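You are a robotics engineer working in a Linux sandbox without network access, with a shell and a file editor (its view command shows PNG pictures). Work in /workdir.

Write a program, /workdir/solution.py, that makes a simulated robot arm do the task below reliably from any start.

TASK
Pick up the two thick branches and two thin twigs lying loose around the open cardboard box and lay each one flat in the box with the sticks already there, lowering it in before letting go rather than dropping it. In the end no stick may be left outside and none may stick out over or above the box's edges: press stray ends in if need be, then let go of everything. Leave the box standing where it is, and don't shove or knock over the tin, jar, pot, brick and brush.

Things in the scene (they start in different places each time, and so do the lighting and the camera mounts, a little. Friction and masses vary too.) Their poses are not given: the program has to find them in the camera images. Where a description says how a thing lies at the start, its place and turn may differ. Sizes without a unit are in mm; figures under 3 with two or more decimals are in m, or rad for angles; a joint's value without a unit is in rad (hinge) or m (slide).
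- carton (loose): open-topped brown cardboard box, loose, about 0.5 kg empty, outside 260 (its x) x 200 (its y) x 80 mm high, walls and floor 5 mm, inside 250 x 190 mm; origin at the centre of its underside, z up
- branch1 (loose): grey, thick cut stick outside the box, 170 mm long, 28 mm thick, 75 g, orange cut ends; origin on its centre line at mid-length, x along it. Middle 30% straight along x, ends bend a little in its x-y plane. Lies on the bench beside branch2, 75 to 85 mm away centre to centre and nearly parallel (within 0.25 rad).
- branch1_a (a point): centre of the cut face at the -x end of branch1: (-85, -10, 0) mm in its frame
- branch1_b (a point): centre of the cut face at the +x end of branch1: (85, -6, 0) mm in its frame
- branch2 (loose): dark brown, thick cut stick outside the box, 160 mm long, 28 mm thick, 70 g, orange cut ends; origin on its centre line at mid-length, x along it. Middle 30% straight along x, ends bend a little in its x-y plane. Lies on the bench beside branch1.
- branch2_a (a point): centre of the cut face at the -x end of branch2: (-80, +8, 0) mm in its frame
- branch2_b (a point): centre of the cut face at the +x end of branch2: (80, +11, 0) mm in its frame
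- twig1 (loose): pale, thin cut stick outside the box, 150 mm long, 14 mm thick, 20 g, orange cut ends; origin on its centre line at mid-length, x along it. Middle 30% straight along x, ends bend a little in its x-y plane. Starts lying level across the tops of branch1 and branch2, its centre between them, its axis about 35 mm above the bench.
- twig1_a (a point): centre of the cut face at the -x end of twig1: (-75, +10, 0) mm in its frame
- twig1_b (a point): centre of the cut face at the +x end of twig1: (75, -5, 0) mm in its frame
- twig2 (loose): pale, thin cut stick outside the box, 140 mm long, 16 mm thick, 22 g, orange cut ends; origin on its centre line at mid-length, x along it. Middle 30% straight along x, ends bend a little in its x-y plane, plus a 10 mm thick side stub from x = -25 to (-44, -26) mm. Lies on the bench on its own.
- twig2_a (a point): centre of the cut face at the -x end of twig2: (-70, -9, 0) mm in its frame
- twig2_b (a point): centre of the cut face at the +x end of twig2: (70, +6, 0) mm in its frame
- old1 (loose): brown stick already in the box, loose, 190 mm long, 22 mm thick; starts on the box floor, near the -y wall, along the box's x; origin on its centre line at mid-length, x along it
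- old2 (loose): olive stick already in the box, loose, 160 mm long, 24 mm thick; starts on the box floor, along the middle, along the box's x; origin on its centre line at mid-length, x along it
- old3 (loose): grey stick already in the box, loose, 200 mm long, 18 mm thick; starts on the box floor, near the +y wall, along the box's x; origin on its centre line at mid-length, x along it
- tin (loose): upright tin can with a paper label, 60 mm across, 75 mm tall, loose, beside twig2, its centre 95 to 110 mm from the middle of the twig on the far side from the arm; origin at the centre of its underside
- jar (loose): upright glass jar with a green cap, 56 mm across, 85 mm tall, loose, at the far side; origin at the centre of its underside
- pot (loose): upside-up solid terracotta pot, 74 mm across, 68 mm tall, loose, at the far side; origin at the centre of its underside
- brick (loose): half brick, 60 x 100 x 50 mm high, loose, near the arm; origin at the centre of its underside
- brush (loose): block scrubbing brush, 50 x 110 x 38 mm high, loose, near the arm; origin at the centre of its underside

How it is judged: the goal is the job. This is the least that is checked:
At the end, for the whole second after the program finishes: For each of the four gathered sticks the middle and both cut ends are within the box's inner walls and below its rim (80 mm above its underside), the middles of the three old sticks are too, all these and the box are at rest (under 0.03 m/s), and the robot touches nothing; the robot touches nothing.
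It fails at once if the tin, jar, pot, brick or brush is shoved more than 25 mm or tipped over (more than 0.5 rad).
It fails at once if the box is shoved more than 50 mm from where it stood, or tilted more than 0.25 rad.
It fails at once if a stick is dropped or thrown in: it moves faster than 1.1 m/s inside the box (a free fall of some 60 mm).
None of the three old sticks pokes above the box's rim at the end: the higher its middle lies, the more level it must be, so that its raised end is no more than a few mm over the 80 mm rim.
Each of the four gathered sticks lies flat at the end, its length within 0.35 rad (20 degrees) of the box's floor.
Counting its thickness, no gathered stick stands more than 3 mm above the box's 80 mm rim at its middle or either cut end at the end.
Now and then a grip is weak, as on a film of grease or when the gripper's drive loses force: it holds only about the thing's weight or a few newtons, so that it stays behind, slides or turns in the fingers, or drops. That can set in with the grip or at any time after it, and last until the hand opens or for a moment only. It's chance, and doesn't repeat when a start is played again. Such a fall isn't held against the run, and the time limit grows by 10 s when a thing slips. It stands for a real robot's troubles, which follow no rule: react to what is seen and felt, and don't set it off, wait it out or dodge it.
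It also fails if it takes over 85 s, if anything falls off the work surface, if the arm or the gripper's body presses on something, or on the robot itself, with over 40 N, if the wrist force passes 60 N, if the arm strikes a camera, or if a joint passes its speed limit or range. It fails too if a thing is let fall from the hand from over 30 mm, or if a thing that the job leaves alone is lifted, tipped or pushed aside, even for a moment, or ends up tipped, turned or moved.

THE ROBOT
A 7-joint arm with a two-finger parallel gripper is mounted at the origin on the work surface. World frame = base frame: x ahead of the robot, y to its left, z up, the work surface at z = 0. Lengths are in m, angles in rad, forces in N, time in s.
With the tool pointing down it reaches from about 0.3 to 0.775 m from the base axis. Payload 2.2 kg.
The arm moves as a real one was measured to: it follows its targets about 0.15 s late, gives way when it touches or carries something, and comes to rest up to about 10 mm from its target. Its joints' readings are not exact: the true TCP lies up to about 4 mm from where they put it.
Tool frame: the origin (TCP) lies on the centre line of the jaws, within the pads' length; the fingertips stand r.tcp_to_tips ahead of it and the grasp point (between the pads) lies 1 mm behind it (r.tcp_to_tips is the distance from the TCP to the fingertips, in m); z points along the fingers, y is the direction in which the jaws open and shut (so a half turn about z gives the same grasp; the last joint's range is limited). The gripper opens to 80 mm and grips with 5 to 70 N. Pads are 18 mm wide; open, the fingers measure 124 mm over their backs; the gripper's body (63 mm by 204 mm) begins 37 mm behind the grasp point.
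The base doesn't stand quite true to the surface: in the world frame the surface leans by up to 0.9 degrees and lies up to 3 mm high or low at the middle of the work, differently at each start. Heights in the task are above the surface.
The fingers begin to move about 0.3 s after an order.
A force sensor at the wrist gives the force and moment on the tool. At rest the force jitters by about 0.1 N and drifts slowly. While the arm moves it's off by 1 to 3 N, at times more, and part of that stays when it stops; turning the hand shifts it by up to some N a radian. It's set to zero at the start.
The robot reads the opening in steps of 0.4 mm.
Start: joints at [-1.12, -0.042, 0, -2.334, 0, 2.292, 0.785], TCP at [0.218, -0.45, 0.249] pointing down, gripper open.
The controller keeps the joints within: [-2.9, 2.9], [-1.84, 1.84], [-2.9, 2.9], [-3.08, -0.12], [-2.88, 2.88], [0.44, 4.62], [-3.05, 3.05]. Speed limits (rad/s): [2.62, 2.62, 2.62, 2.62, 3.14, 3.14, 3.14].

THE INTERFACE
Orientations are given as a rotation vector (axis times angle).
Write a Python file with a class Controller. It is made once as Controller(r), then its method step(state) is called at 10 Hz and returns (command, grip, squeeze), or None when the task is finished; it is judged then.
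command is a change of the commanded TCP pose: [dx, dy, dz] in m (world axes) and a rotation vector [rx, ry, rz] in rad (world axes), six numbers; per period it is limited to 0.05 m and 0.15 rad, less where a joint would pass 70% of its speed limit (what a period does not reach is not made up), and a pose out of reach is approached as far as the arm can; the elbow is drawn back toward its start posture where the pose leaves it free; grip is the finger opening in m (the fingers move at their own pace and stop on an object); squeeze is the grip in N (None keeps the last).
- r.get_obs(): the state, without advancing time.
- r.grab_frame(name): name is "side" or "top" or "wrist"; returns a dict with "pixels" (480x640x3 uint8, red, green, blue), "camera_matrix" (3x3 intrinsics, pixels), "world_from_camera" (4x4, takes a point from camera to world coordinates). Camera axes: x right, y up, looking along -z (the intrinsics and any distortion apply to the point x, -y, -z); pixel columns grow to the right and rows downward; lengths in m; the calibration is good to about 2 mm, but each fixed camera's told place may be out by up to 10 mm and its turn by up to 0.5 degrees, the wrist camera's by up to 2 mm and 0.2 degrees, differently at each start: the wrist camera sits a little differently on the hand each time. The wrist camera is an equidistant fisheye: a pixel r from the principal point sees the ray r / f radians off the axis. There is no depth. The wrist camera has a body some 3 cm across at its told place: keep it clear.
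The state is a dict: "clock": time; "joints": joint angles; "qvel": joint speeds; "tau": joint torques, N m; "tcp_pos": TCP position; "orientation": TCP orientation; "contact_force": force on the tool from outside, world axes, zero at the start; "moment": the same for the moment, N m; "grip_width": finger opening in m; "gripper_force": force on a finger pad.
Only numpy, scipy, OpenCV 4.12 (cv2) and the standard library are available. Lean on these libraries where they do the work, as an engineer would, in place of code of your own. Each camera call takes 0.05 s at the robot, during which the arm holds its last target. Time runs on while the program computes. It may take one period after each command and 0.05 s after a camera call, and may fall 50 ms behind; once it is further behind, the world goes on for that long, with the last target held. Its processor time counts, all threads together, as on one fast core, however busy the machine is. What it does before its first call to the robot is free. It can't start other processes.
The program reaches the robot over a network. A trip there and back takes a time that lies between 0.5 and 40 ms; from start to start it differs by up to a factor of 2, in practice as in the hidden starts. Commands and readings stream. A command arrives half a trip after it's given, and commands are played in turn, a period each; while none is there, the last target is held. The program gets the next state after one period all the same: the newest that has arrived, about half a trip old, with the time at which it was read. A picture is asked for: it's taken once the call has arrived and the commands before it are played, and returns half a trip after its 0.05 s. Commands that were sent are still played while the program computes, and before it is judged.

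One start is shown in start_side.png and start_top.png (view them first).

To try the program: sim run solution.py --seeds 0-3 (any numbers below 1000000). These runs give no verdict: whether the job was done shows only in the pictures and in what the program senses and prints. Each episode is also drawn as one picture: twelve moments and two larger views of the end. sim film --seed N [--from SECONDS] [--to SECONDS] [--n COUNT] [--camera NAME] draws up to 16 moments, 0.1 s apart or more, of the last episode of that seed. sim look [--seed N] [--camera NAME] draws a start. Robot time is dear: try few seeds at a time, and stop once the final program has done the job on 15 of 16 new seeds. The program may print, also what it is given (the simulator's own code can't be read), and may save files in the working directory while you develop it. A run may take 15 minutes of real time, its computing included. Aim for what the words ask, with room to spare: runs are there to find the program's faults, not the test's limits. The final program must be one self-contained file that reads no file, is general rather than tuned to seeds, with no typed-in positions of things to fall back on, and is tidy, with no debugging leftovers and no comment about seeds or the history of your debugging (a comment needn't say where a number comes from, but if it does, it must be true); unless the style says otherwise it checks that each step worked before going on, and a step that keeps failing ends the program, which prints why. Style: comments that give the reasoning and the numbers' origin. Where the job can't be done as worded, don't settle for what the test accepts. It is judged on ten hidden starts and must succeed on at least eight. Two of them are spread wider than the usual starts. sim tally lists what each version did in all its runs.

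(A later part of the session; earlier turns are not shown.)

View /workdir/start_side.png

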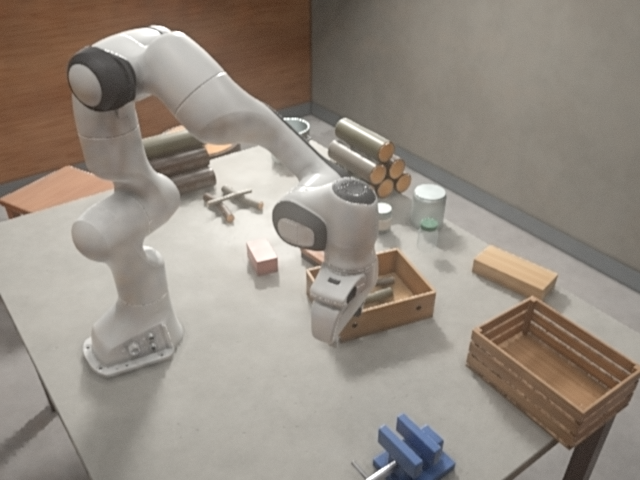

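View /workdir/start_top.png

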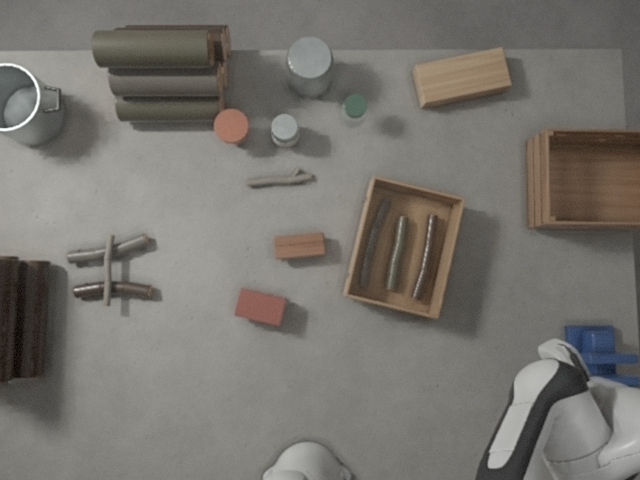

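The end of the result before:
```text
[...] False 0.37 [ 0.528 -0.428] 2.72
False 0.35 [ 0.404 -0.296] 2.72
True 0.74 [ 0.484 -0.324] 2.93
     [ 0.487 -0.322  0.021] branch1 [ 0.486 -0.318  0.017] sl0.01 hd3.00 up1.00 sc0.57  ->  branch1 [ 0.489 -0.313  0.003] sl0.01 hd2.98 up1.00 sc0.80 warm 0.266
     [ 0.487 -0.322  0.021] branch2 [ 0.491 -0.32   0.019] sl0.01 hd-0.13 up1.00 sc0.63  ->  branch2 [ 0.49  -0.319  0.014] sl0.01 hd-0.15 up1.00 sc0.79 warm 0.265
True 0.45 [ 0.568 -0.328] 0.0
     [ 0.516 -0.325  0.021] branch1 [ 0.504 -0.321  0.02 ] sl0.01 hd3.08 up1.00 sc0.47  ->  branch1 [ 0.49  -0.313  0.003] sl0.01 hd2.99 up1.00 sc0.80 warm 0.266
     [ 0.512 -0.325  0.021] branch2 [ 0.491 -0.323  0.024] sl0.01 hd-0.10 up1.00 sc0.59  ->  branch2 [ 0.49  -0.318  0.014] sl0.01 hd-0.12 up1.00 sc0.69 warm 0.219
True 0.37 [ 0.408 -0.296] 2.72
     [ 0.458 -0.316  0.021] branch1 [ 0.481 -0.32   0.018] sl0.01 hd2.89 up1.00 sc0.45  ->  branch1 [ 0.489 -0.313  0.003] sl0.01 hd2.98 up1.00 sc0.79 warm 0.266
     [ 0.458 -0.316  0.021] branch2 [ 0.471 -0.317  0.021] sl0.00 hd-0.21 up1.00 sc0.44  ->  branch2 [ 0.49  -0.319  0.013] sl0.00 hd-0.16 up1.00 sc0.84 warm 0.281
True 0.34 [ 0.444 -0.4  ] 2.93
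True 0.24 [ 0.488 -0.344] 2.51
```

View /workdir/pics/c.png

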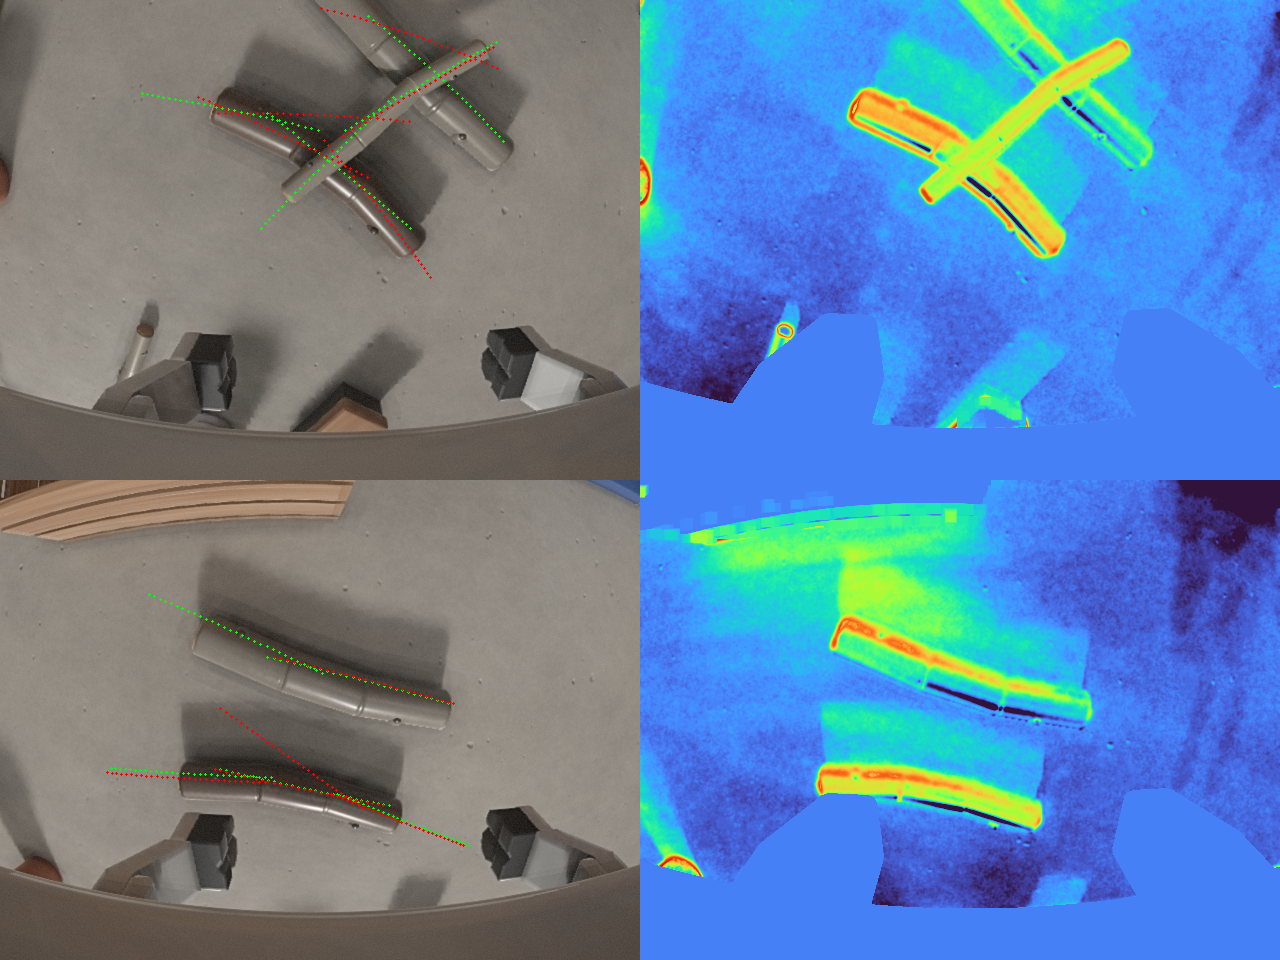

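```bash
cd /workdir/dev; python3 - <<'E'
from lib import *
res={}
for f in sorted(glob.glob('/workdir/data/**/run_*.pkl',recursive=True)):
    R=pickle.load(open(f,'rb'))
    for name,a,o,t in R['calls']:
        if name=='find_sticks' and not a[4] and o or name=='refit_stick' and len(a[0])==1 and o[4]>.8:
            v=de(R,a[0][0]); o=de(R,o)
            for s in o if isinstance(o,list) else [o]:
                P=s.spine()[2:19]+np.outer(np.linspace(-.7,.7,7)*s.kind.radius,s.R[:,1])[:,None]
                w=v.read(v.warm,P,0)
                res.setdefault(s.kind.name,[]).append((np.median(w[3]),np.median(w),np.quantile(w,.75),np.median(v.read(v.bright,P,0)),np.median(v.read(v.green,P,0))-np.median(v.green)))
                if '84810' in f: print(s.kind.name,np.array(res[s.kind.name][-1]))
for k,r in res.items(): print(k,len(r)); print(np.quantile(r,[0,.03,.5,.97,1],axis=0))
R=load('84810')
cs=[c for c in R['calls'] if c[0]=='find_sticks' and not c[1][4]]
ims=[]
for c in cs[:1]+cs[2:5]:
    v=de(R,c[1][0][0]); best=[]
    for x,y,yaw,fl in combinations([.47,.49],[-.395,-.402],[2.8,2.95],[0,np.pi]):
        s=Stick(BRANCH1,np.array([x,y,.018]),rot_z(yaw+fl)); r=search_stick([v],s,LYING*[1,.3,1,1,1,.6],s.pos,rot_z(yaw))
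        best.append((fit_stick([v],s,LYING,s.pos,rot_z(yaw)),fit_stick([v],r,LYING,r.pos,rot_z(yaw)),r))
    print(c[3],np.array([b[0].score for b in best]),np.array([b[1].score for b in best]),np.array([b[2].score for b in best]),sep='\n')
    b=max([x for b in best for x in b[:2]],key=lambda s:s.score); print(short(b)); draw(v,b); ims.append(v.im)
mosaic(ims,2)
E
```

View /workdir/pics/c.png

```text
twig1 [ 0.059  0.068  0.081 -0.068  0.009]
branch1 [ 0.117  0.121  0.164 -0.532 -0.024]
twig1 [ 0.047  0.058  0.068 -0.025  0.009]
twig2 [ 0.052  0.059  0.063 -0.024  0.01 ]
twig2 [ 0.051  0.061  0.067 -0.057  0.01 ]
twig1 63
[[ 0.047  0.058  0.068 -0.247 -0.016]
 [ 0.054  0.06   0.072 -0.155 -0.012]
 [ 0.075  0.078  0.098 -0.034  0.005]
 [ 0.107  0.108  0.131  0.165  0.027]
 [ 0.108  0.115  0.135  0.213  0.029]]
branch1 67
[[ 0.035  0.045  0.056 -0.532 -0.024]
 [ 0.039  0.05   0.061 -0.444 -0.019]
 [ 0.062  0.066  0.087 -0.227  0.001]
 [ 0.085  0.095  0.116 -0.078  0.023]
 [ 0.117  0.121  0.164 -0.039  0.023]]
branch2 67
[[ 0.095  0.132  0.165 -0.728 -0.058]
 [ 0.131  0.165  0.205 -0.672 -0.056]
 [ 0.183  0.219  0.249 -0.563 -0.035]
 [ 0.241  0.265  0.303 -0.396 -0.015]
 [ 0.25   0.269  0.319 -0.364 -0.012]]
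twig2 68
[[ 0.051  0.059  0.063 -0.307 -0.014]
 [ 0.056  0.061  0.067 -0.223 -0.011]
 [ 0.079  0.084  0.096 -0.005  0.007]
 [ 0.105  0.109  0.121  0.106  0.028]
 [ 0.107  0.113  0.143  0.266  0.029]]
1.9417
[0.383 0.697 0.415 0.426 0.365 0.693 0.405 0.409 0.405 0.705 0.433 0.393 0.386 0.706 0.403 0.436]
[0.378 0.704 0.388 0.7   0.431 0.704 0.409 0.408 0.395 0.701 0.398 0.701 0.446 0.707 0.358 0.417]
[0.386 0.56  0.392 0.541 0.365 0.54  0.388 0.386 0.405 0.545 0.406 0.507 0.42  0.541 0.425 0.406]
branch1 [ 0.465 -0.396  0.006] sl0.01 hd-0.27 up1.00 sc0.71
32.8833
[0.431 0.809 0.396 0.665 0.529 0.628 0.491 0.614 0.428 0.813 0.343 0.52  0.485 0.798 0.495 0.631]
[0.518 0.814 0.52  0.806 0.428 0.502 0.438 0.627 0.557 0.806 0.404 0.671 0.537 0.804 0.556 0.579]
[0.4   0.56  0.38  0.493 0.462 0.463 0.465 0.488 0.356 0.548 0.304 0.451 0.404 0.553 0.409 0.482]
branch1 [ 0.473 -0.395  0.019] sl0.02 hd-0.28 up1.00 sc0.81
33.6167
[0.464 0.841 0.457 0.685 0.546 0.635 0.532 0.586 0.459 0.839 0.335 0.544 0.482 0.849 0.558 0.681]
[0.545 0.837 0.54  0.7   0.44  0.698 0.439 0.702 0.419 0.844 0.386 0.697 0.546 0.837 0.539 0.58 ]
[0.399 0.528 0.394 0.497 0.466 0.493 0.474 0.497 0.333 0.54  0.33  0.479 0.392 0.554 0.371 0.495]
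branch1 [ 0.472 -0.395  0.019] sl0.01 hd-0.28 up1.00 sc0.85
34.4583
[0.495 0.815 0.434 0.805 0.494 0.469 0.489 0.549 0.45  0.786 0.437 0.7   0.456 0.788 0.425 0.552]
[0.517 0.816 0.44  0.793 0.524 0.816 0.527 0.825 0.443 0.812 0.45  0.812 0.493 0.79  0.433 0.821]
[0.384 0.652 0.353 0.627 0.443 0.623 0.434 0.526 0.364 0.639 0.323 0.624 0.384 0.64  0.336 0.607]
branch1 [ 0.473 -0.396  0.016] sl0.03 hd-0.29 up1.00 sc0.83
```

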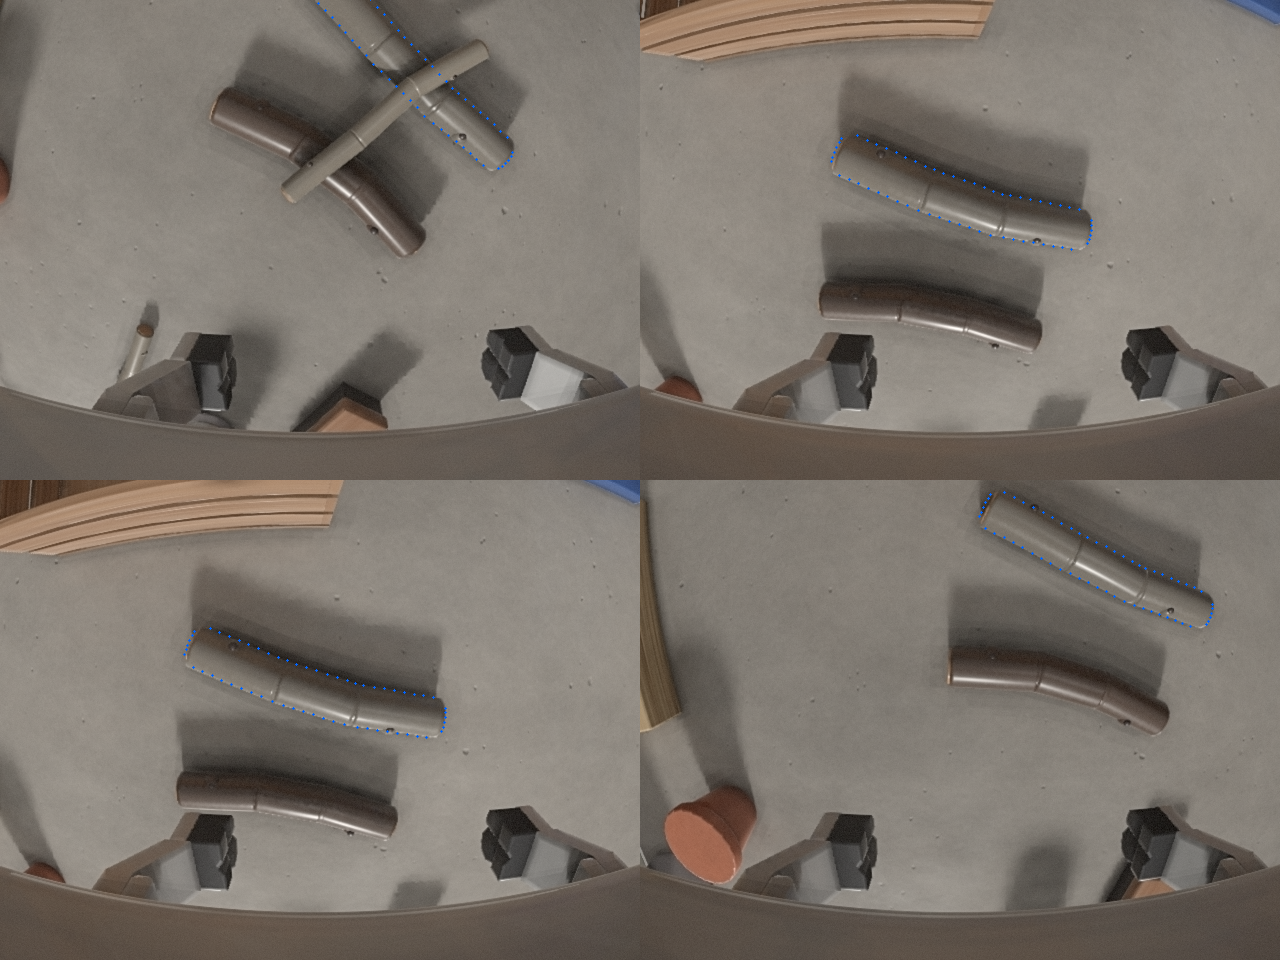

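```bash
cd /workdir && cat > /tmp/e.py <<'E'
import sys; sys.path.insert(0,'/workdir/dev')
from ed import Ed
e=Ed()
e.between("                # The branches differ most in colour","                fit.score -= 10 * max(0, abs(fit.pos",'''                if BRANCH1 in kinds and BRANCH2 in kinds or not kind.thick:
                    fit.score -= 0.15 * (is_brown(view, fit) != (kind is BRANCH2))
''')
e.rep('''def find_sticks(views,''','''def is_brown(view, stick):
    """Tells branch2 from the other sticks on the bench, which their outlines hardly do.

    Highlights wash the colour out, hence the upper quartile over the whole width. In log(red /
    blue) over the bench's it measures 0.16 or more on branch2, and mostly under 0.13 on the rest.
    """
    across = np.outer(np.linspace(-0.7, 0.7, 7) * stick.kind.radius, stick.R[:, 1])
    return np.quantile(view.read(view.warm, stick.spine()[2:19] + across[:, None], 0), 0.75) > 0.145


def find_sticks(views,''')
e.rep('''    prior = FALLEN if fallen else LYING
''','''    prior = FALLEN if fallen else LYING
    # The grey branch can merge with its shadow, but it starts 75 to 85 mm beside the other.
    for other in known if not fallen and True in bars else []:
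        if other.kind.thick:
            yaw = heading(other.direction())
            bars[True] += [(0, other.pos[:2] + side * rot_z(yaw)[:2, 1], yaw) for side in (-0.08, 0.08)]
''')
e.rep("spread = prior * [1, 0.3, 1, 1, 1, 0.6]","spread = prior * [1, 0.5 if kind.thick and not fallen else 0.3, 1, 1, 1, 0.6]")
e.save()
E
python3 /tmp/e.py; cd dev; cat > d9.py <<'E'
from lib import *
R=load('84810')
cs=[c for c in R['calls'] if c[0]=='find_sticks' and not c[1][4]]
def need(xy): return lambda s: np.inf if np.linalg.norm(s.pos[:2]-xy[:2])>.13 else .78 if s.kind is TWIG2 else .68
a=de(R,cs[0][1]); first=find_sticks(*a[:5],need(a[1])); print([short(s) for s in first])
b2=[s for s in first if s.kind is BRANCH2]
for c in cs[2:]:
    a=de(R,c[1]); print('%.1f'%c[3],a[1],[short(s) for s in find_sticks(a[0],a[1],[BRANCH1],b2,False,need(a[1]))],'| no hint',[short(s) for s in find_sticks(a[0],a[1],[BRANCH1,BRANCH2],[],False,need(a[1]))])
seen=set()
for f in sorted(glob.glob('/workdir/data/**/run_*.pkl',recursive=True)):
    R=pickle.load(open(f,'rb'))
    for name,a,o,t in R['calls']:
        if name=='find_sticks' and not a[4] and any(k[1]=='branch1' for k in a[2]):
            a=de(R,a); t0=time.process_time(); n=find_sticks(*a[:5],need(a[1])); dt=time.process_time()-t0
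            print(f[14:],'%.1f %.2fs'%(t,dt),' '.join('%s %.2f'%(x.kind.name,x.score) for x in n),' WAS ',' '.join('%s %.2f'%(x.kind.name,x.score) for x in de(R,o)))
E
python3 d9.py
```

```text
['twig1 [ 0.476 -0.36   0.042] sl0.01 hd1.14 up1.00 sc0.96', 'branch2 [ 0.49  -0.316  0.017] sl0.00 hd-0.17 up1.00 sc0.84']
32.9 [ 0.464 -0.38   0.007] ['branch1 [ 0.472 -0.395  0.019] sl0.01 hd-0.28 up1.00 sc0.81'] | no hint ['branch2 [ 0.49  -0.319  0.013] sl0.00 hd-0.16 up1.00 sc0.83']
33.6 [ 0.46  -0.388  0.007] ['branch1 [ 0.472 -0.395  0.019] sl0.01 hd-0.28 up1.00 sc0.84'] | no hint ['branch1 [ 0.473 -0.397  0.012] sl0.01 hd-0.24 up1.00 sc0.68', 'branch2 [ 0.49  -0.317  0.015] sl0.00 hd-0.11 up1.00 sc0.72']
34.5 [ 0.548 -0.308  0.006] ['branch1 [ 0.473 -0.396  0.017] sl0.01 hd-0.29 up1.00 sc0.82'] | no hint ['branch2 [ 0.491 -0.316  0.016] sl0.01 hd-0.17 up1.00 sc0.94']
35.8 [ 0.392 -0.268  0.006] [] | no hint ['branch2 [ 0.489 -0.315  0.016] sl0.02 hd-0.18 up1.00 sc0.91']
37.1 [ 0.572 -0.304  0.006] [] | no hint ['branch2 [ 0.49  -0.315  0.015] sl0.01 hd-0.17 up1.00 sc0.94']
38.5 [ 0.408 -0.276  0.006] [] | no hint ['branch2 [ 0.489 -0.315  0.016] sl0.02 hd-0.18 up1.00 sc0.92']
39.5 [ 0.488 -0.304  0.006] ['branch1 [ 0.473 -0.395  0.018] sl0.01 hd-0.28 up1.00 sc0.81'] | no hint ['branch2 [ 0.491 -0.315  0.017] sl0.00 hd-0.17 up1.00 sc0.92']
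40.6 [ 0.568 -0.064  0.002] [] | no hint []
41.5 [0.572 0.012 0.002] [] | no hint []
42.2 [0.572 0.02  0.002] [] | no hint []
old/run_05119.pkl 2.3 0.84s twig1 0.85 branch1 0.85 branch2 0.84  WAS  twig1 0.85 branch1 0.85 branch2 0.84
old/run_08121.pkl 3.9 0.88s twig1 0.98 branch1 0.89 branch2 0.81  WAS  twig1 0.98 branch1 0.88 branch2 0.82
old/run_09472.pkl 2.8 0.77s twig1 0.88 branch1 0.82 branch2 0.83  WAS  twig1 0.87 branch1 0.83 branch2 0.83
old/run_12470.pkl 4.4 0.86s twig1 0.97 branch1 0.89 branch2 0.89  WAS  twig1 0.97 branch1 0.89 branch2 0.90
old/run_18134.pkl 4.5 0.87s twig1 0.86 branch1 0.89 branch2 0.87  WAS  twig1 0.87 branch1 0.89 branch2 0.87
old/run_26915.pkl 4.2 0.84s twig1 0.87 branch1 0.85 branch2 0.91  WAS  twig1 0.87 branch1 0.85 branch2 0.91
old/run_29190.pkl 4.0 0.85s twig1 0.97 branch1 0.86 branch2 0.83  WAS  twig1 0.97 branch1 0.86 branch2 0.83
old/run_33027.pkl 4.4 0.88s twig1 0.98 branch1 0.88 branch2 0.90  WAS  twig1 0.98 branch1 0.88 branch2 0.90
old/run_35882.pkl 2.5 0.87s twig1 0.98 branch1 0.75 branch2 0.88  WAS  twig1 0.73 branch1 0.78 branch2 0.88
old/run_38185.pkl 1.9 0.80s twig1 0.94 branch2 0.85  WAS  twig2 0.74 branch2 0.84
old/run_39026.pkl 4.5 0.89s twig1 0.89 branch1 0.85 branch2 0.87  WAS  twig1 0.88 branch1 0.85 branch2 0.72
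old/run_46975.pkl 2.1 0.87s twig1 0.96 branch1 0.83 branch2 0.86  WAS  twig2 0.68 branch1 0.83 branch2 0.84
old/run_52184.pkl 3.9 0.89s twig1 0.98 branch1 0.87 branch2 0.91  WAS  twig1 0.97 branch1 0.87 branch2 0.76
old/run_52786.pkl 3.2 0.87s twig2 0.97  WAS  twig2 0.96
old/run_52786.pkl 19.7 0.65s twig1 0.97 branch1 0.89 branch2 0.86  WAS  twig1 0.97 branch1 0.89 branch2 0.87
old/run_59234.pkl 3.1 0.87s twig1 0.96 branch1 0.81 branch2 0.84  WAS  twig1 0.96 branch1 0.80 branch2 0.85
old/run_61412.pkl 1.7 0.90s twig1 0.95 branch1 0.78 branch2 0.85  WAS  twig1 0.93 branch2 0.84
old/run_61412.pkl 16.1 0.49s twig2 0.96  WAS  twig2 0.95
old/run_61412.pkl 31.2 0.21s branch1 0.91  WAS  branch1 0.88
old2/run_12470.pkl 4.4 0.81s twig1 0.98 branch1 0.88 branch2 0.89  WAS  twig1 0.98 branch1 0.88 branch2 0.90
old2/run_18134.pkl 4.5 0.86s twig1 0.87 branch1 0.89 branch2 0.88  WAS  twig1 0.87 branch1 0.89 branch2 0.88
old2/run_26915.pkl 4.1 0.87s twig1 0.87 branch1 0.86 branch2 0.91  WAS  twig1 0.87 branch1 0.86 branch2 0.91
old2/run_33027.pkl 4.4 0.89s twig1 0.98 branch1 0.88 branch2 0.91  WAS  twig1 0.98 branch1 0.88 branch2 0.91
old2/run_35882.pkl 2.6 0.88s twig1 0.97 branch1 0.77 branch2 0.88  WAS  twig1 0.97 branch1 0.77 branch2 0.88
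old2/run_38185.pkl 1.9 0.80s twig1 0.83 branch1 0.84 branch2 0.83  WAS  twig1 0.83 branch2 0.83
old2/run_38185.pkl 17.8 0.45s twig2 0.94  WAS  twig2 0.94
old2/run_38185.pkl 32.6 0.13s branch1 0.92  WAS  branch1 0.92
old2/run_46975.pkl 2.1 0.85s twig1 0.97 branch1 0.82 branch2 0.85  WAS  twig1 0.97 branch1 0.82 branch2 0.85
old2/run_52184.pkl 4.1 0.93s twig1 0.98 branch1 0.87 branch2 0.90  WAS  twig1 0.98 branch1 0.87 branch2 0.89
old3/run_12470.pkl 4.4 0.85s twig1 0.98 branch1 0.88 branch2 0.89  WAS  twig1 0.98 branch1 0.88 branch2 0.90
old3/run_15872.pkl 4.2 0.79s twig1 0.98 branch1 0.88 branch2 0.88  WAS  twig1 0.98 branch1 0.89 branch2 0.88
old3/run_35882.pkl 2.6 0.83s twig1 0.98 branch1 0.76 branch2 0.86  WAS  twig1 0.98 branch1 0.77 branch2 0.87
old3/run_38204.pkl 1.8 0.84s twig1 0.94 branch1 0.79 branch2 0.91  WAS  twig1 0.94 branch1 0.77 branch2 0.91
old3/run_46975.pkl 2.0 0.82s twig1 0.97 branch1 0.83 branch2 0.85  WAS  twig1 0.97 branch1 0.83 branch2 0.86
old3/run_51042.pkl 1.7 0.84s twig1 0.97 branch1 0.84 branch2 0.87  WAS  twig1 0.97 branch1 0.83 branch2 0.87
old4/run_34668.pkl 3.9 0.85s branch1 0.85 branch2 0.89  WAS  branch1 0.85
old4/run_61742.pkl 3.4 0.84s twig2 0.97  WAS  twig2 0.97
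old4/run_61742.pkl 20.3 0.67s twig1 0.99 branch1 0.83 branch2 0.89  WAS  twig1 0.99 branch1 0.83 branch2 0.89
old4/run_67785.pkl 4.3 0.88s twig1 0.95 branch1 0.83 branch2 0.83  WAS  twig1 0.95 branch1 0.83 branch2 0.83
run_84810.pkl 1.9 0.89s twig1 0.96 branch2 0.84  WAS  twig1 0.96 branch1 0.83
```

```bash
cd /workdir && cat > /tmp/e.py <<'E'
import sys; sys.path.insert(0,'/workdir/dev')
from ed import Ed
e=Ed()
e.between("    for other in known if not fallen and True in bars","\n    def is_new",'''    if not fallen and any(kind.thick for kind in kinds):
        for branch in (stick for stick in known if stick.kind.thick):
            yaw = heading(branch.direction())
            bars[True] += [(0, branch.pos[:2] + side * rot_z(yaw)[:2, 1], yaw)
                           for side in (-0.08, 0.08)]
''')
e.rep("                if BRANCH1 in kinds and BRANCH2 in kinds or not kind.thick:\n","                if not kind.thick or (BRANCH1 in kinds and BRANCH2 in kinds):\n")
e.save()
E
python3 /tmp/e.py; awk 'length>100' solution.py; sed -n '/^def find_sticks/,/^# ----/p' solution.py; cp solution.py dev/v9.py; sim run solution.py --seeds 203,300-307 2>&1 | cut -c1-200 | grep -v 'drawn\|printed'; python3 dev/fin.py 300 301 302 303 304 305 306 307
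```

View /workdir/pics/c.png

```text
def find_sticks(views, centre, kinds, known, fallen, needed, expected=None):
    """Look for the given kinds around the point `centre`, passing over the `known` sticks.

    Untouched sticks lie as the task describes, over a bench at centre's height. Fallen ones may
    lie rolled and sloping, which takes two views to measure. `needed` gives the score that a
    fit must reach, and `expected` narrows the search to the surroundings of a pose.
    """
    view, level = views[0], centre[2] + 0.025
    grid = make_grid(centre[:2], (0.24, 0.24))
    image = np.nan_to_num(view.plan(view.layers, grid, level)[..., 0])
    for stick in known if fallen else []:       # two side by side would make no stripe
        rays = np.dstack([grid, np.full(image.shape, level)]) - view.eye
        at_stick = view.eye + rays * (stick.pos[2] - view.eye[2]) / (level - view.eye[2])
        image[stick.plan_gap(at_stick) < stick.kind.radius] = 0
    allowed = np.linalg.norm(grid - centre[:2], axis=-1) < (0.07 if expected else 0.18)
    bars = {thick: find_bars(image, grid, thick, allowed, 8 if fallen else 5)
            for thick in {kind.thick for kind in kinds}}
    prior = FALLEN if fallen else LYING
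    # The grey branch can merge with its shadow, but it starts 75 to 85 mm beside the other.
    if not fallen and any(kind.thick for kind in kinds):
        for branch in (stick for stick in known if stick.kind.thick):
            yaw = heading(branch.direction())
            bars[True] += [(0, branch.pos[:2] + side * rot_z(yaw)[:2, 1], yaw)
                           for side in (-0.08, 0.08)]

    def is_new(stick):
        return not any(stick.same_as(other, view.eye) for other in known)

    def repeats(stick, earlier):
        return any(abs(s.spine() - stick.spine()).max() < 0.010 and s.R[:, 1] @ stick.R[:, 1] > 0.7
                   for s in earlier)

    options = []
    for kind in kinds:
        z = level if fallen else centre[2] + (PILE_TWIG_HEIGHT if kind is TWIG1 else kind.radius)
        rough = []
        for (_, xy, yaw), turn, roll in itertools.product(
                bars[kind.thick], (0, np.pi), np.arange(4 if fallen else 1) * np.pi / 2):
            ray = np.r_[xy, level] - view.eye
            pos = view.eye + ray * (z - view.eye[2]) / ray[2]
            R = Rotation.from_euler("ZX", [yaw + turn, roll]).as_matrix()
            stick = Stick(kind, pos - R[:, 1] * np.mean(kind.bend) / 3, R)
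            if expected:        # a stripe's middle is vague, and a laid stick rolls but won't slide
                stick.pos += R[:, 0] * ((expected.pos - pos) @ R[:, 0])
            else:
                stick = centred(view, stick)
            if is_new(stick) and (not expected or stick.direction() @ expected.direction() > 0.75):
                spread = prior * [1, 0.5 if kind.thick and not fallen else 0.3, 1, 1, 1, 0.6]
                rough.append(search_stick(views, stick, spread, stick.pos, rot_z(yaw)))
        rough.sort(key=lambda s: -s.score)
        rough = [s for i, s in enumerate(rough) if not repeats(s, rough[:i])]
        fits = [fit_stick(views, s, prior, s.pos, rot_z(heading(s.direction())))
                for s in rough[:5 if fallen else 8]]
        if fallen and fits:     # a sloping stick takes a second round to close in on
            nearest = max(fits, key=lambda s: s.score - min(needed(s), 1))
            fits.append(refit_stick(views, nearest, FALLEN))
        if not fallen:
            for fit in fits:
                if not kind.thick or (BRANCH1 in kinds and BRANCH2 in kinds):
                    fit.score -= 0.15 * (is_brown(view, fit) != (kind is BRANCH2))
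                fit.score -= 10 * max(0, abs(fit.pos[2] - z) - 0.012)
        options.append([None] + [f for f in fits if f.score > needed(f) and is_new(f)])
    # One stick in the picture may suit two kinds: take the best set that uses none twice.
    sets = ([s for s in choice if s] for choice in itertools.product(*options))
    sets = (sticks for sticks in sets
            if not any(a.same_as(b, view.eye) for a, b in itertools.combinations(sticks, 2)))
    return max(sets, key=lambda sticks: sum(s.score - GOOD_FIT for s in sticks))


# ---------------------------------------------------------------- the scene from the top camera
seed 203: ran (64.23 s, 3.92 s of it while the program computed)
  peaks (forces smoothed over 0.04 s; joint_speed as a share of its limit): {'wrist_N': 8.59, 'joint_speed': 0.47}
     62.4 s  all four sticks are in the box; slopes: twig1 0.04 rad, twig2 0.02 rad, branch1 0.01 rad, branch2 0.07 rad
seed 300: ran (69.63 s, 3.78 s of it while the program computed)
  peaks (forces smoothed over 0.04 s; joint_speed as a share of its limit): {'wrist_N': 4.42, 'joint_speed': 0.42}
     52.5 s  branch2: it slipped from the fingers
     67.8 s  all four sticks are in the box; slopes: twig1 0.00 rad, twig2 0.07 rad, branch1 0.15 rad, branch2 0.00 rad
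seed 301: ran (72.58 s, 4.03 s of it while the program computed)
  peaks (forces smoothed over 0.04 s; joint_speed as a share of its limit): {'wrist_N': 4.85, 'joint_speed': 0.4}
     36.7 s  branch1: it slipped from the fingers
     70.7 s  all four sticks are in the box; slopes: twig1 0.04 rad, twig2 0.02 rad, branch1 0.02 rad, branch2 0.09 rad
seed 302: ran (65.65 s, 3.73 s of it while the program computed)
  peaks (forces smoothed over 0.04 s; joint_speed as a share of its limit): {'wrist_N': 7.15, 'joint_speed': 0.53}
     63.9 s  all four sticks are in the box; slopes: twig1 0.01 rad, twig2 0.06 rad, branch1 0.01 rad, branch2 0.01 rad
seed 303: ran (66.75 s, 3.5 s of it while the program computed)
  peaks (forces smoothed over 0.04 s; joint_speed as a share of its limit): {'wrist_N': 5.1, 'joint_speed': 0.42}
     24.6 s  twig2: the grip is weak, gripping again
     64.9 s  all four sticks are in the box; slopes: twig1 0.05 rad, twig2 0.04 rad, branch1 0.07 rad, branch2 0.15 rad
seed 304: ran (64.05 s, 3.37 s of it while the program computed)
  peaks (forces smoothed over 0.04 s; joint_speed as a share of its limit): {'wrist_N': 6.17, 'joint_speed': 0.6}
     62.3 s  all four sticks are in the box; slopes: twig2 0.03 rad, twig1 0.01 rad, branch1 0.01 rad, branch2 0.00 rad
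seed 305: ran (64.93 s, 3.46 s of it while the program computed)
  peaks (forces smoothed over 0.04 s; joint_speed as a share of its limit): {'wrist_N': 6.53, 'joint_speed': 0.63}
     63.2 s  all four sticks are in the box; slopes: twig1 0.05 rad, twig2 0.03 rad, branch1 0.03 rad, branch2 0.02 rad
seed 306: ran (62.34 s, 3.19 s of it while the program computed)
  peaks (forces smoothed over 0.04 s; joint_speed as a share of its limit): {'wrist_N': 5.97, 'joint_speed': 0.6}
     60.6 s  all four sticks are in the box; slopes: twig1 0.01 rad, twig2 0.05 rad, branch1 0.14 rad, branch2 0.01 rad
seed 307: ran (62.7 s, 3.15 s of it while the program computed)
  peaks (forces smoothed over 0.04 s; joint_speed as a share of its limit): {'wrist_N': 5.38, 'joint_speed': 0.52}
     61.0 s  all four sticks are in the box; slopes: twig1 0.02 rad, twig2 0.00 rad, branch1 0.01 rad, branch2 0.04 rad
9 run
```

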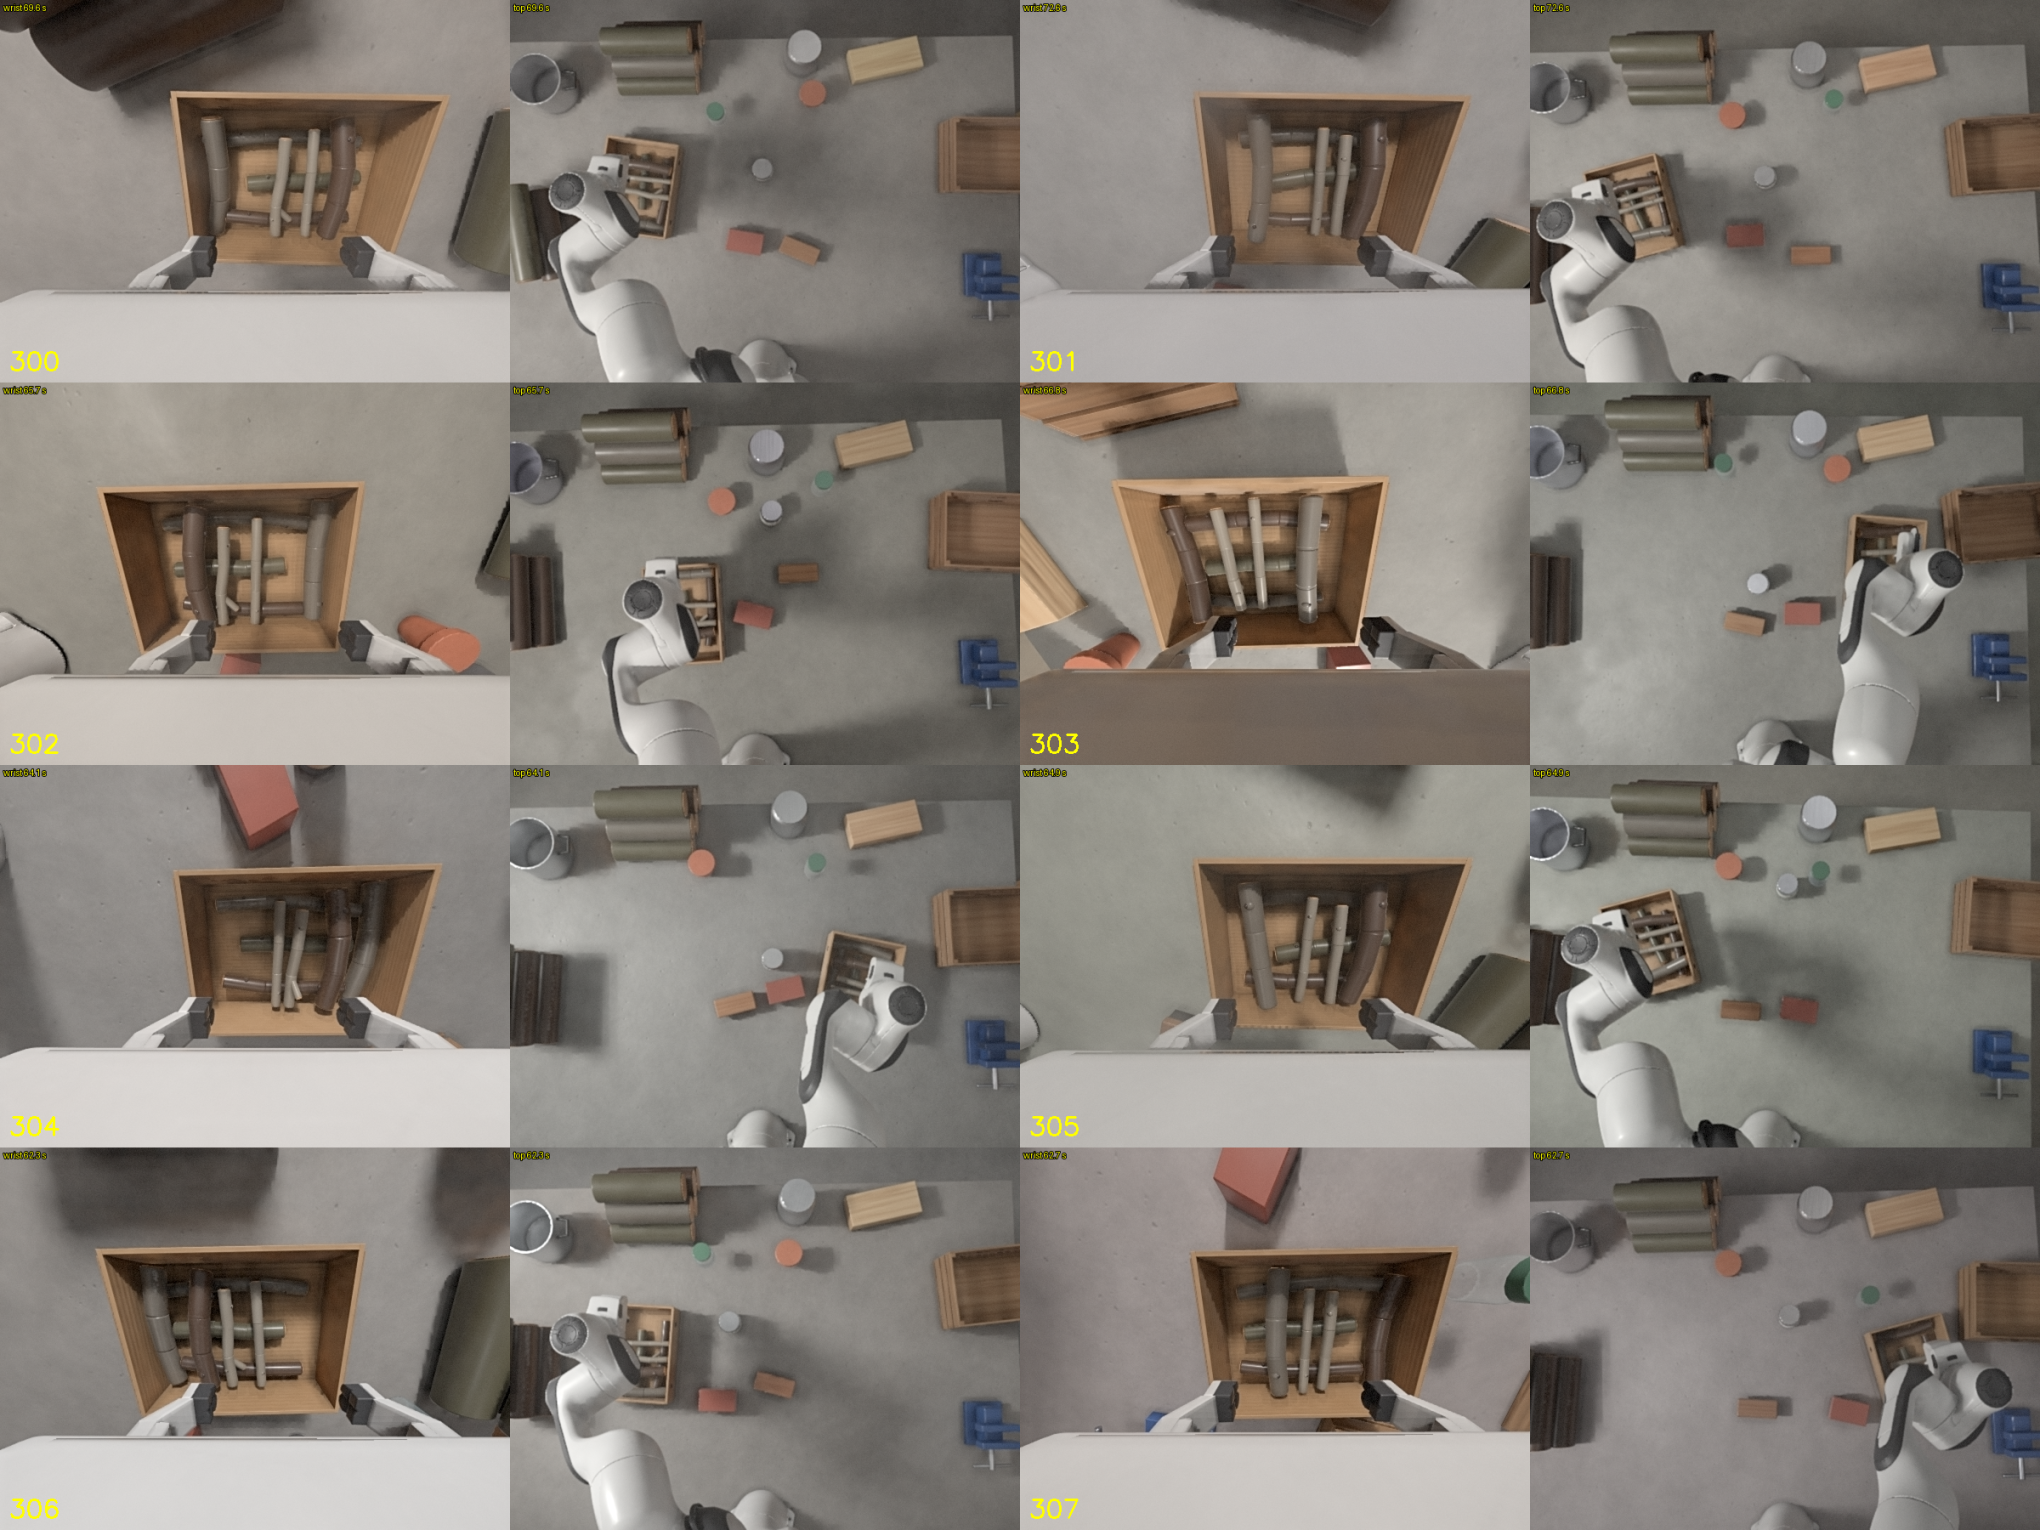

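```bash
cd /workdir && sim run solution.py --seeds 308-315 2>&1 | cut -c1-200 | grep -v 'drawn\|printed'; python3 dev/fin.py 308 309 310 311 312 313 314 315; sim tally
```

View /workdir/pics/c.png

```text
seed 308: ran (63.06 s, 3.29 s of it while the program computed)
  peaks (forces smoothed over 0.04 s; joint_speed as a share of its limit): {'wrist_N': 9.14, 'joint_speed': 0.5}
     61.3 s  all four sticks are in the box; slopes: twig1 0.04 rad, twig2 0.03 rad, branch1 0.04 rad, branch2 0.09 rad
seed 309: ran (62.1 s, 3.92 s of it while the program computed)
  peaks (forces smoothed over 0.04 s; joint_speed as a share of its limit): {'wrist_N': 4.86, 'joint_speed': 0.62}
     59.9 s  all four sticks are in the box; slopes: twig2 0.06 rad, twig1 0.03 rad, branch2 0.01 rad, branch1 0.05 rad
seed 310: ran (64.35 s, 3.39 s of it while the program computed)
  peaks (forces smoothed over 0.04 s; joint_speed as a share of its limit): {'wrist_N': 4.45, 'joint_speed': 0.59}
     62.6 s  all four sticks are in the box; slopes: twig1 0.03 rad, twig2 0.03 rad, branch1 0.03 rad, branch2 0.04 rad
seed 311: ran (63.64 s, 3.27 s of it while the program computed)
  peaks (forces smoothed over 0.04 s; joint_speed as a share of its limit): {'wrist_N': 10.13, 'joint_speed': 0.51}
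     61.9 s  all four sticks are in the box; slopes: twig1 0.02 rad, twig2 0.02 rad, branch1 0.03 rad, branch2 0.03 rad
seed 312: ran (61.56 s, 2.89 s of it while the program computed)
  peaks (forces smoothed over 0.04 s; joint_speed as a share of its limit): {'wrist_N': 5.63, 'joint_speed': 0.59}
     59.9 s  all four sticks are in the box; slopes: twig1 0.01 rad, twig2 0.05 rad, branch1 0.08 rad, branch2 0.04 rad
seed 313: ran (73.64 s, 4.23 s of it while the program computed)
  peaks (forces smoothed over 0.04 s; joint_speed as a share of its limit): {'wrist_N': 5.93, 'joint_speed': 0.44}
     27.5 s  twig2 has turned in the fingers
     40.9 s  branch1: it slipped from the fingers
     71.9 s  all four sticks are in the box; slopes: twig1 0.02 rad, twig2 0.07 rad, branch1 0.03 rad, branch2 0.03 rad
seed 314: ran (60.22 s, 3.06 s of it while the program computed)
  peaks (forces smoothed over 0.04 s; joint_speed as a share of its limit): {'wrist_N': 4.65, 'joint_speed': 0.62}
     58.5 s  all four sticks are in the box; slopes: twig1 0.03 rad, twig2 0.01 rad, branch1 0.02 rad, branch2 0.03 rad
seed 315: ran (65.16 s, 3.46 s of it while the program computed)
  peaks (forces smoothed over 0.04 s; joint_speed as a share of its limit): {'wrist_N': 4.8, 'joint_speed': 0.5}
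     63.4 s  all four sticks are in the box; slopes: twig2 0.02 rad, twig1 0.04 rad, branch1 0.07 rad, branch2 0.04 rad
8 run
versions 1-1: 95 runs
version 2, dev/probe1.py: 3 runs, on seeds 11-12,14; peak wrist force 1 N, highest fall 0 mm, largest shift of a thing to be left alone 0 mm
version 3, dev/run.py: 2 runs, on seeds 0-1; peak wrist force 12 N, highest fall 3 mm, largest shift of a thing to be left alone 0 mm
version 4, dev/run.py: 4 runs, on seeds 2-5; peak wrist force 7 N, highest fall 4 mm, largest shift of a thing to be left alone 0 mm
version 5, dev/run.py: 8 runs, on seeds 6-13; peak wrist force 9 N, highest fall 11 mm, largest shift of a thing to be left alone 0 mm
version 6, dev/run.py: 8 runs, on seeds 8,10-12,22,29,45,52; peak wrist force 13 N, highest fall 6 mm, largest shift of a thing to be left alone 0 mm
version 7, dev/run.py: 8 runs, on seeds 8,10-12,22,29,45,52; peak wrist force 42 N, highest fall 110 mm, largest shift of a thing to be left alone 40 mm
version 8, dev/run.py: 6 runs, on seeds 12,22,52,80-82; peak wrist force 9 N, highest fall 107 mm, largest shift of a thing to be left alone 0 mm
version 9, solution.py: 8 runs, on seeds 100-107; peak wrist force 11 N, highest fall 5 mm, largest shift of a thing to be left alone 0 mm
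version 10, dev/run.py: 3 runs, on seeds 102-103,107; peak wrist force 11 N, highest fall 5 mm, largest shift of a thing to be left alone 0 mm
version 11, solution.py: 8 runs, on seeds 200-207; peak wrist force 10 N, highest fall 3 mm, largest shift of a thing to be left alone 0 mm
version 12, dev/run.py: 1 runs, on seeds 203; peak wrist force 8 N, highest fall 1 mm, largest shift of a thing to be left alone 0 mm
version 13, solution.py as it stands: 17 runs, on seeds 203,300-315; peak wrist force 10 N, highest fall 6 mm, largest shift of a thing to be left alone 0 mm
```

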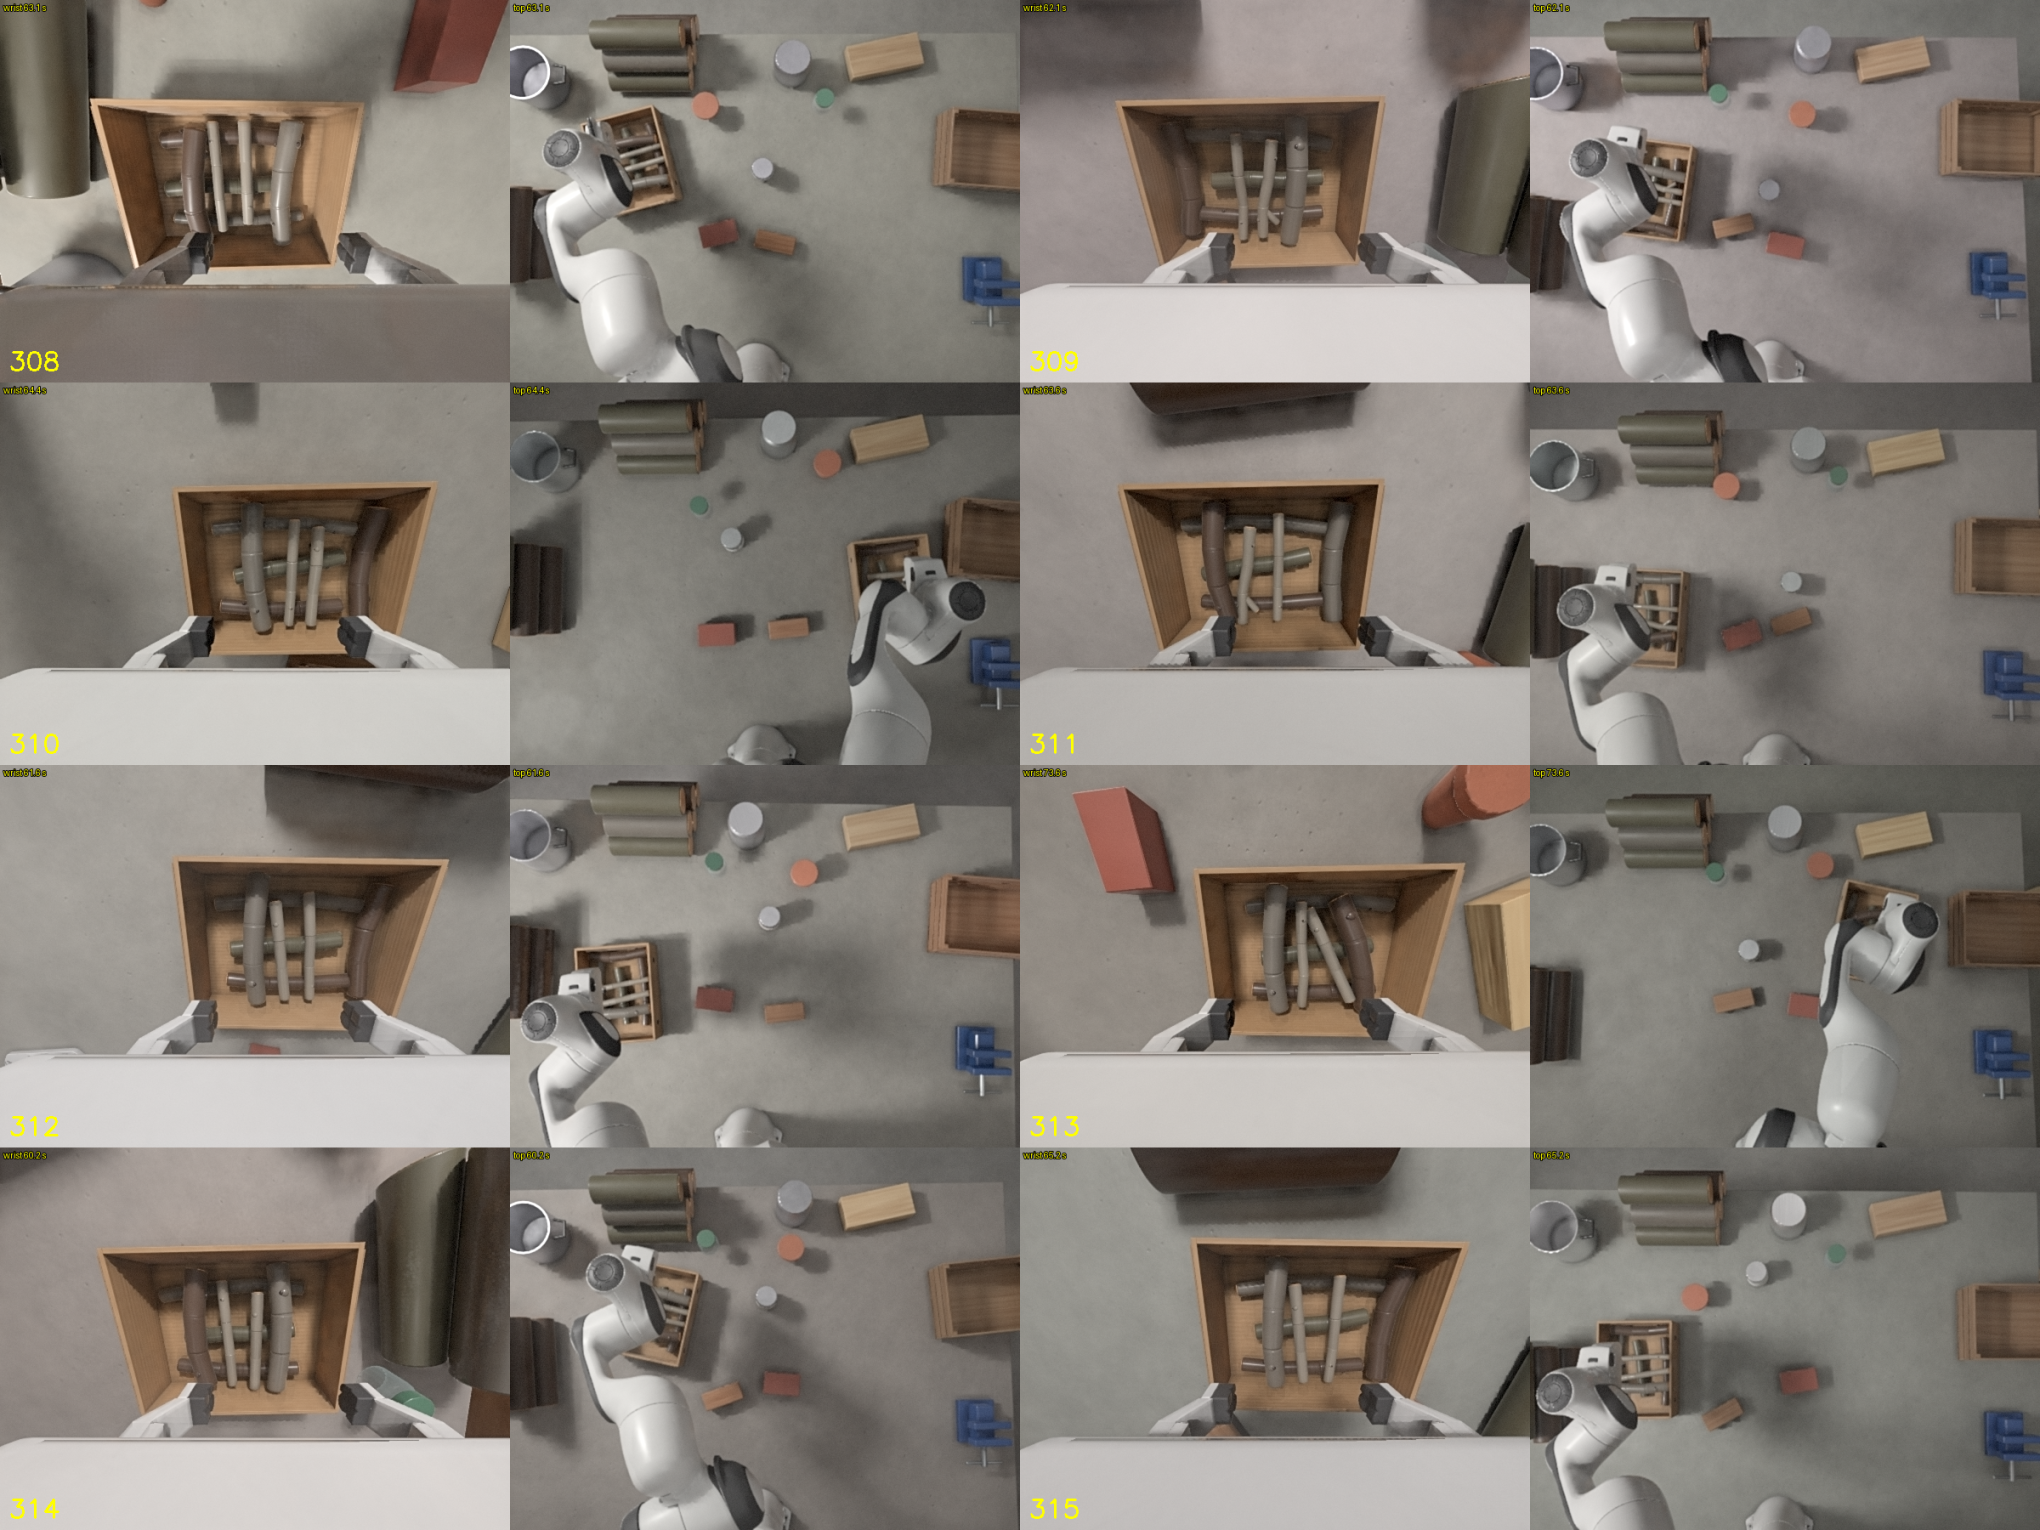

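```bash
cd /workdir && cmp solution.py dev/v9.py && echo unchanged; grep -nE '^(import|from) |open\(|seed' solution.py
```

```text
unchanged
14:import itertools
15:from dataclasses import dataclass, replace
17:import cv2
18:import numpy as np
19:from scipy.optimize import least_squares
20:from scipy.spatial import cKDTree
21:from scipy.spatial.transform import Rotation
```

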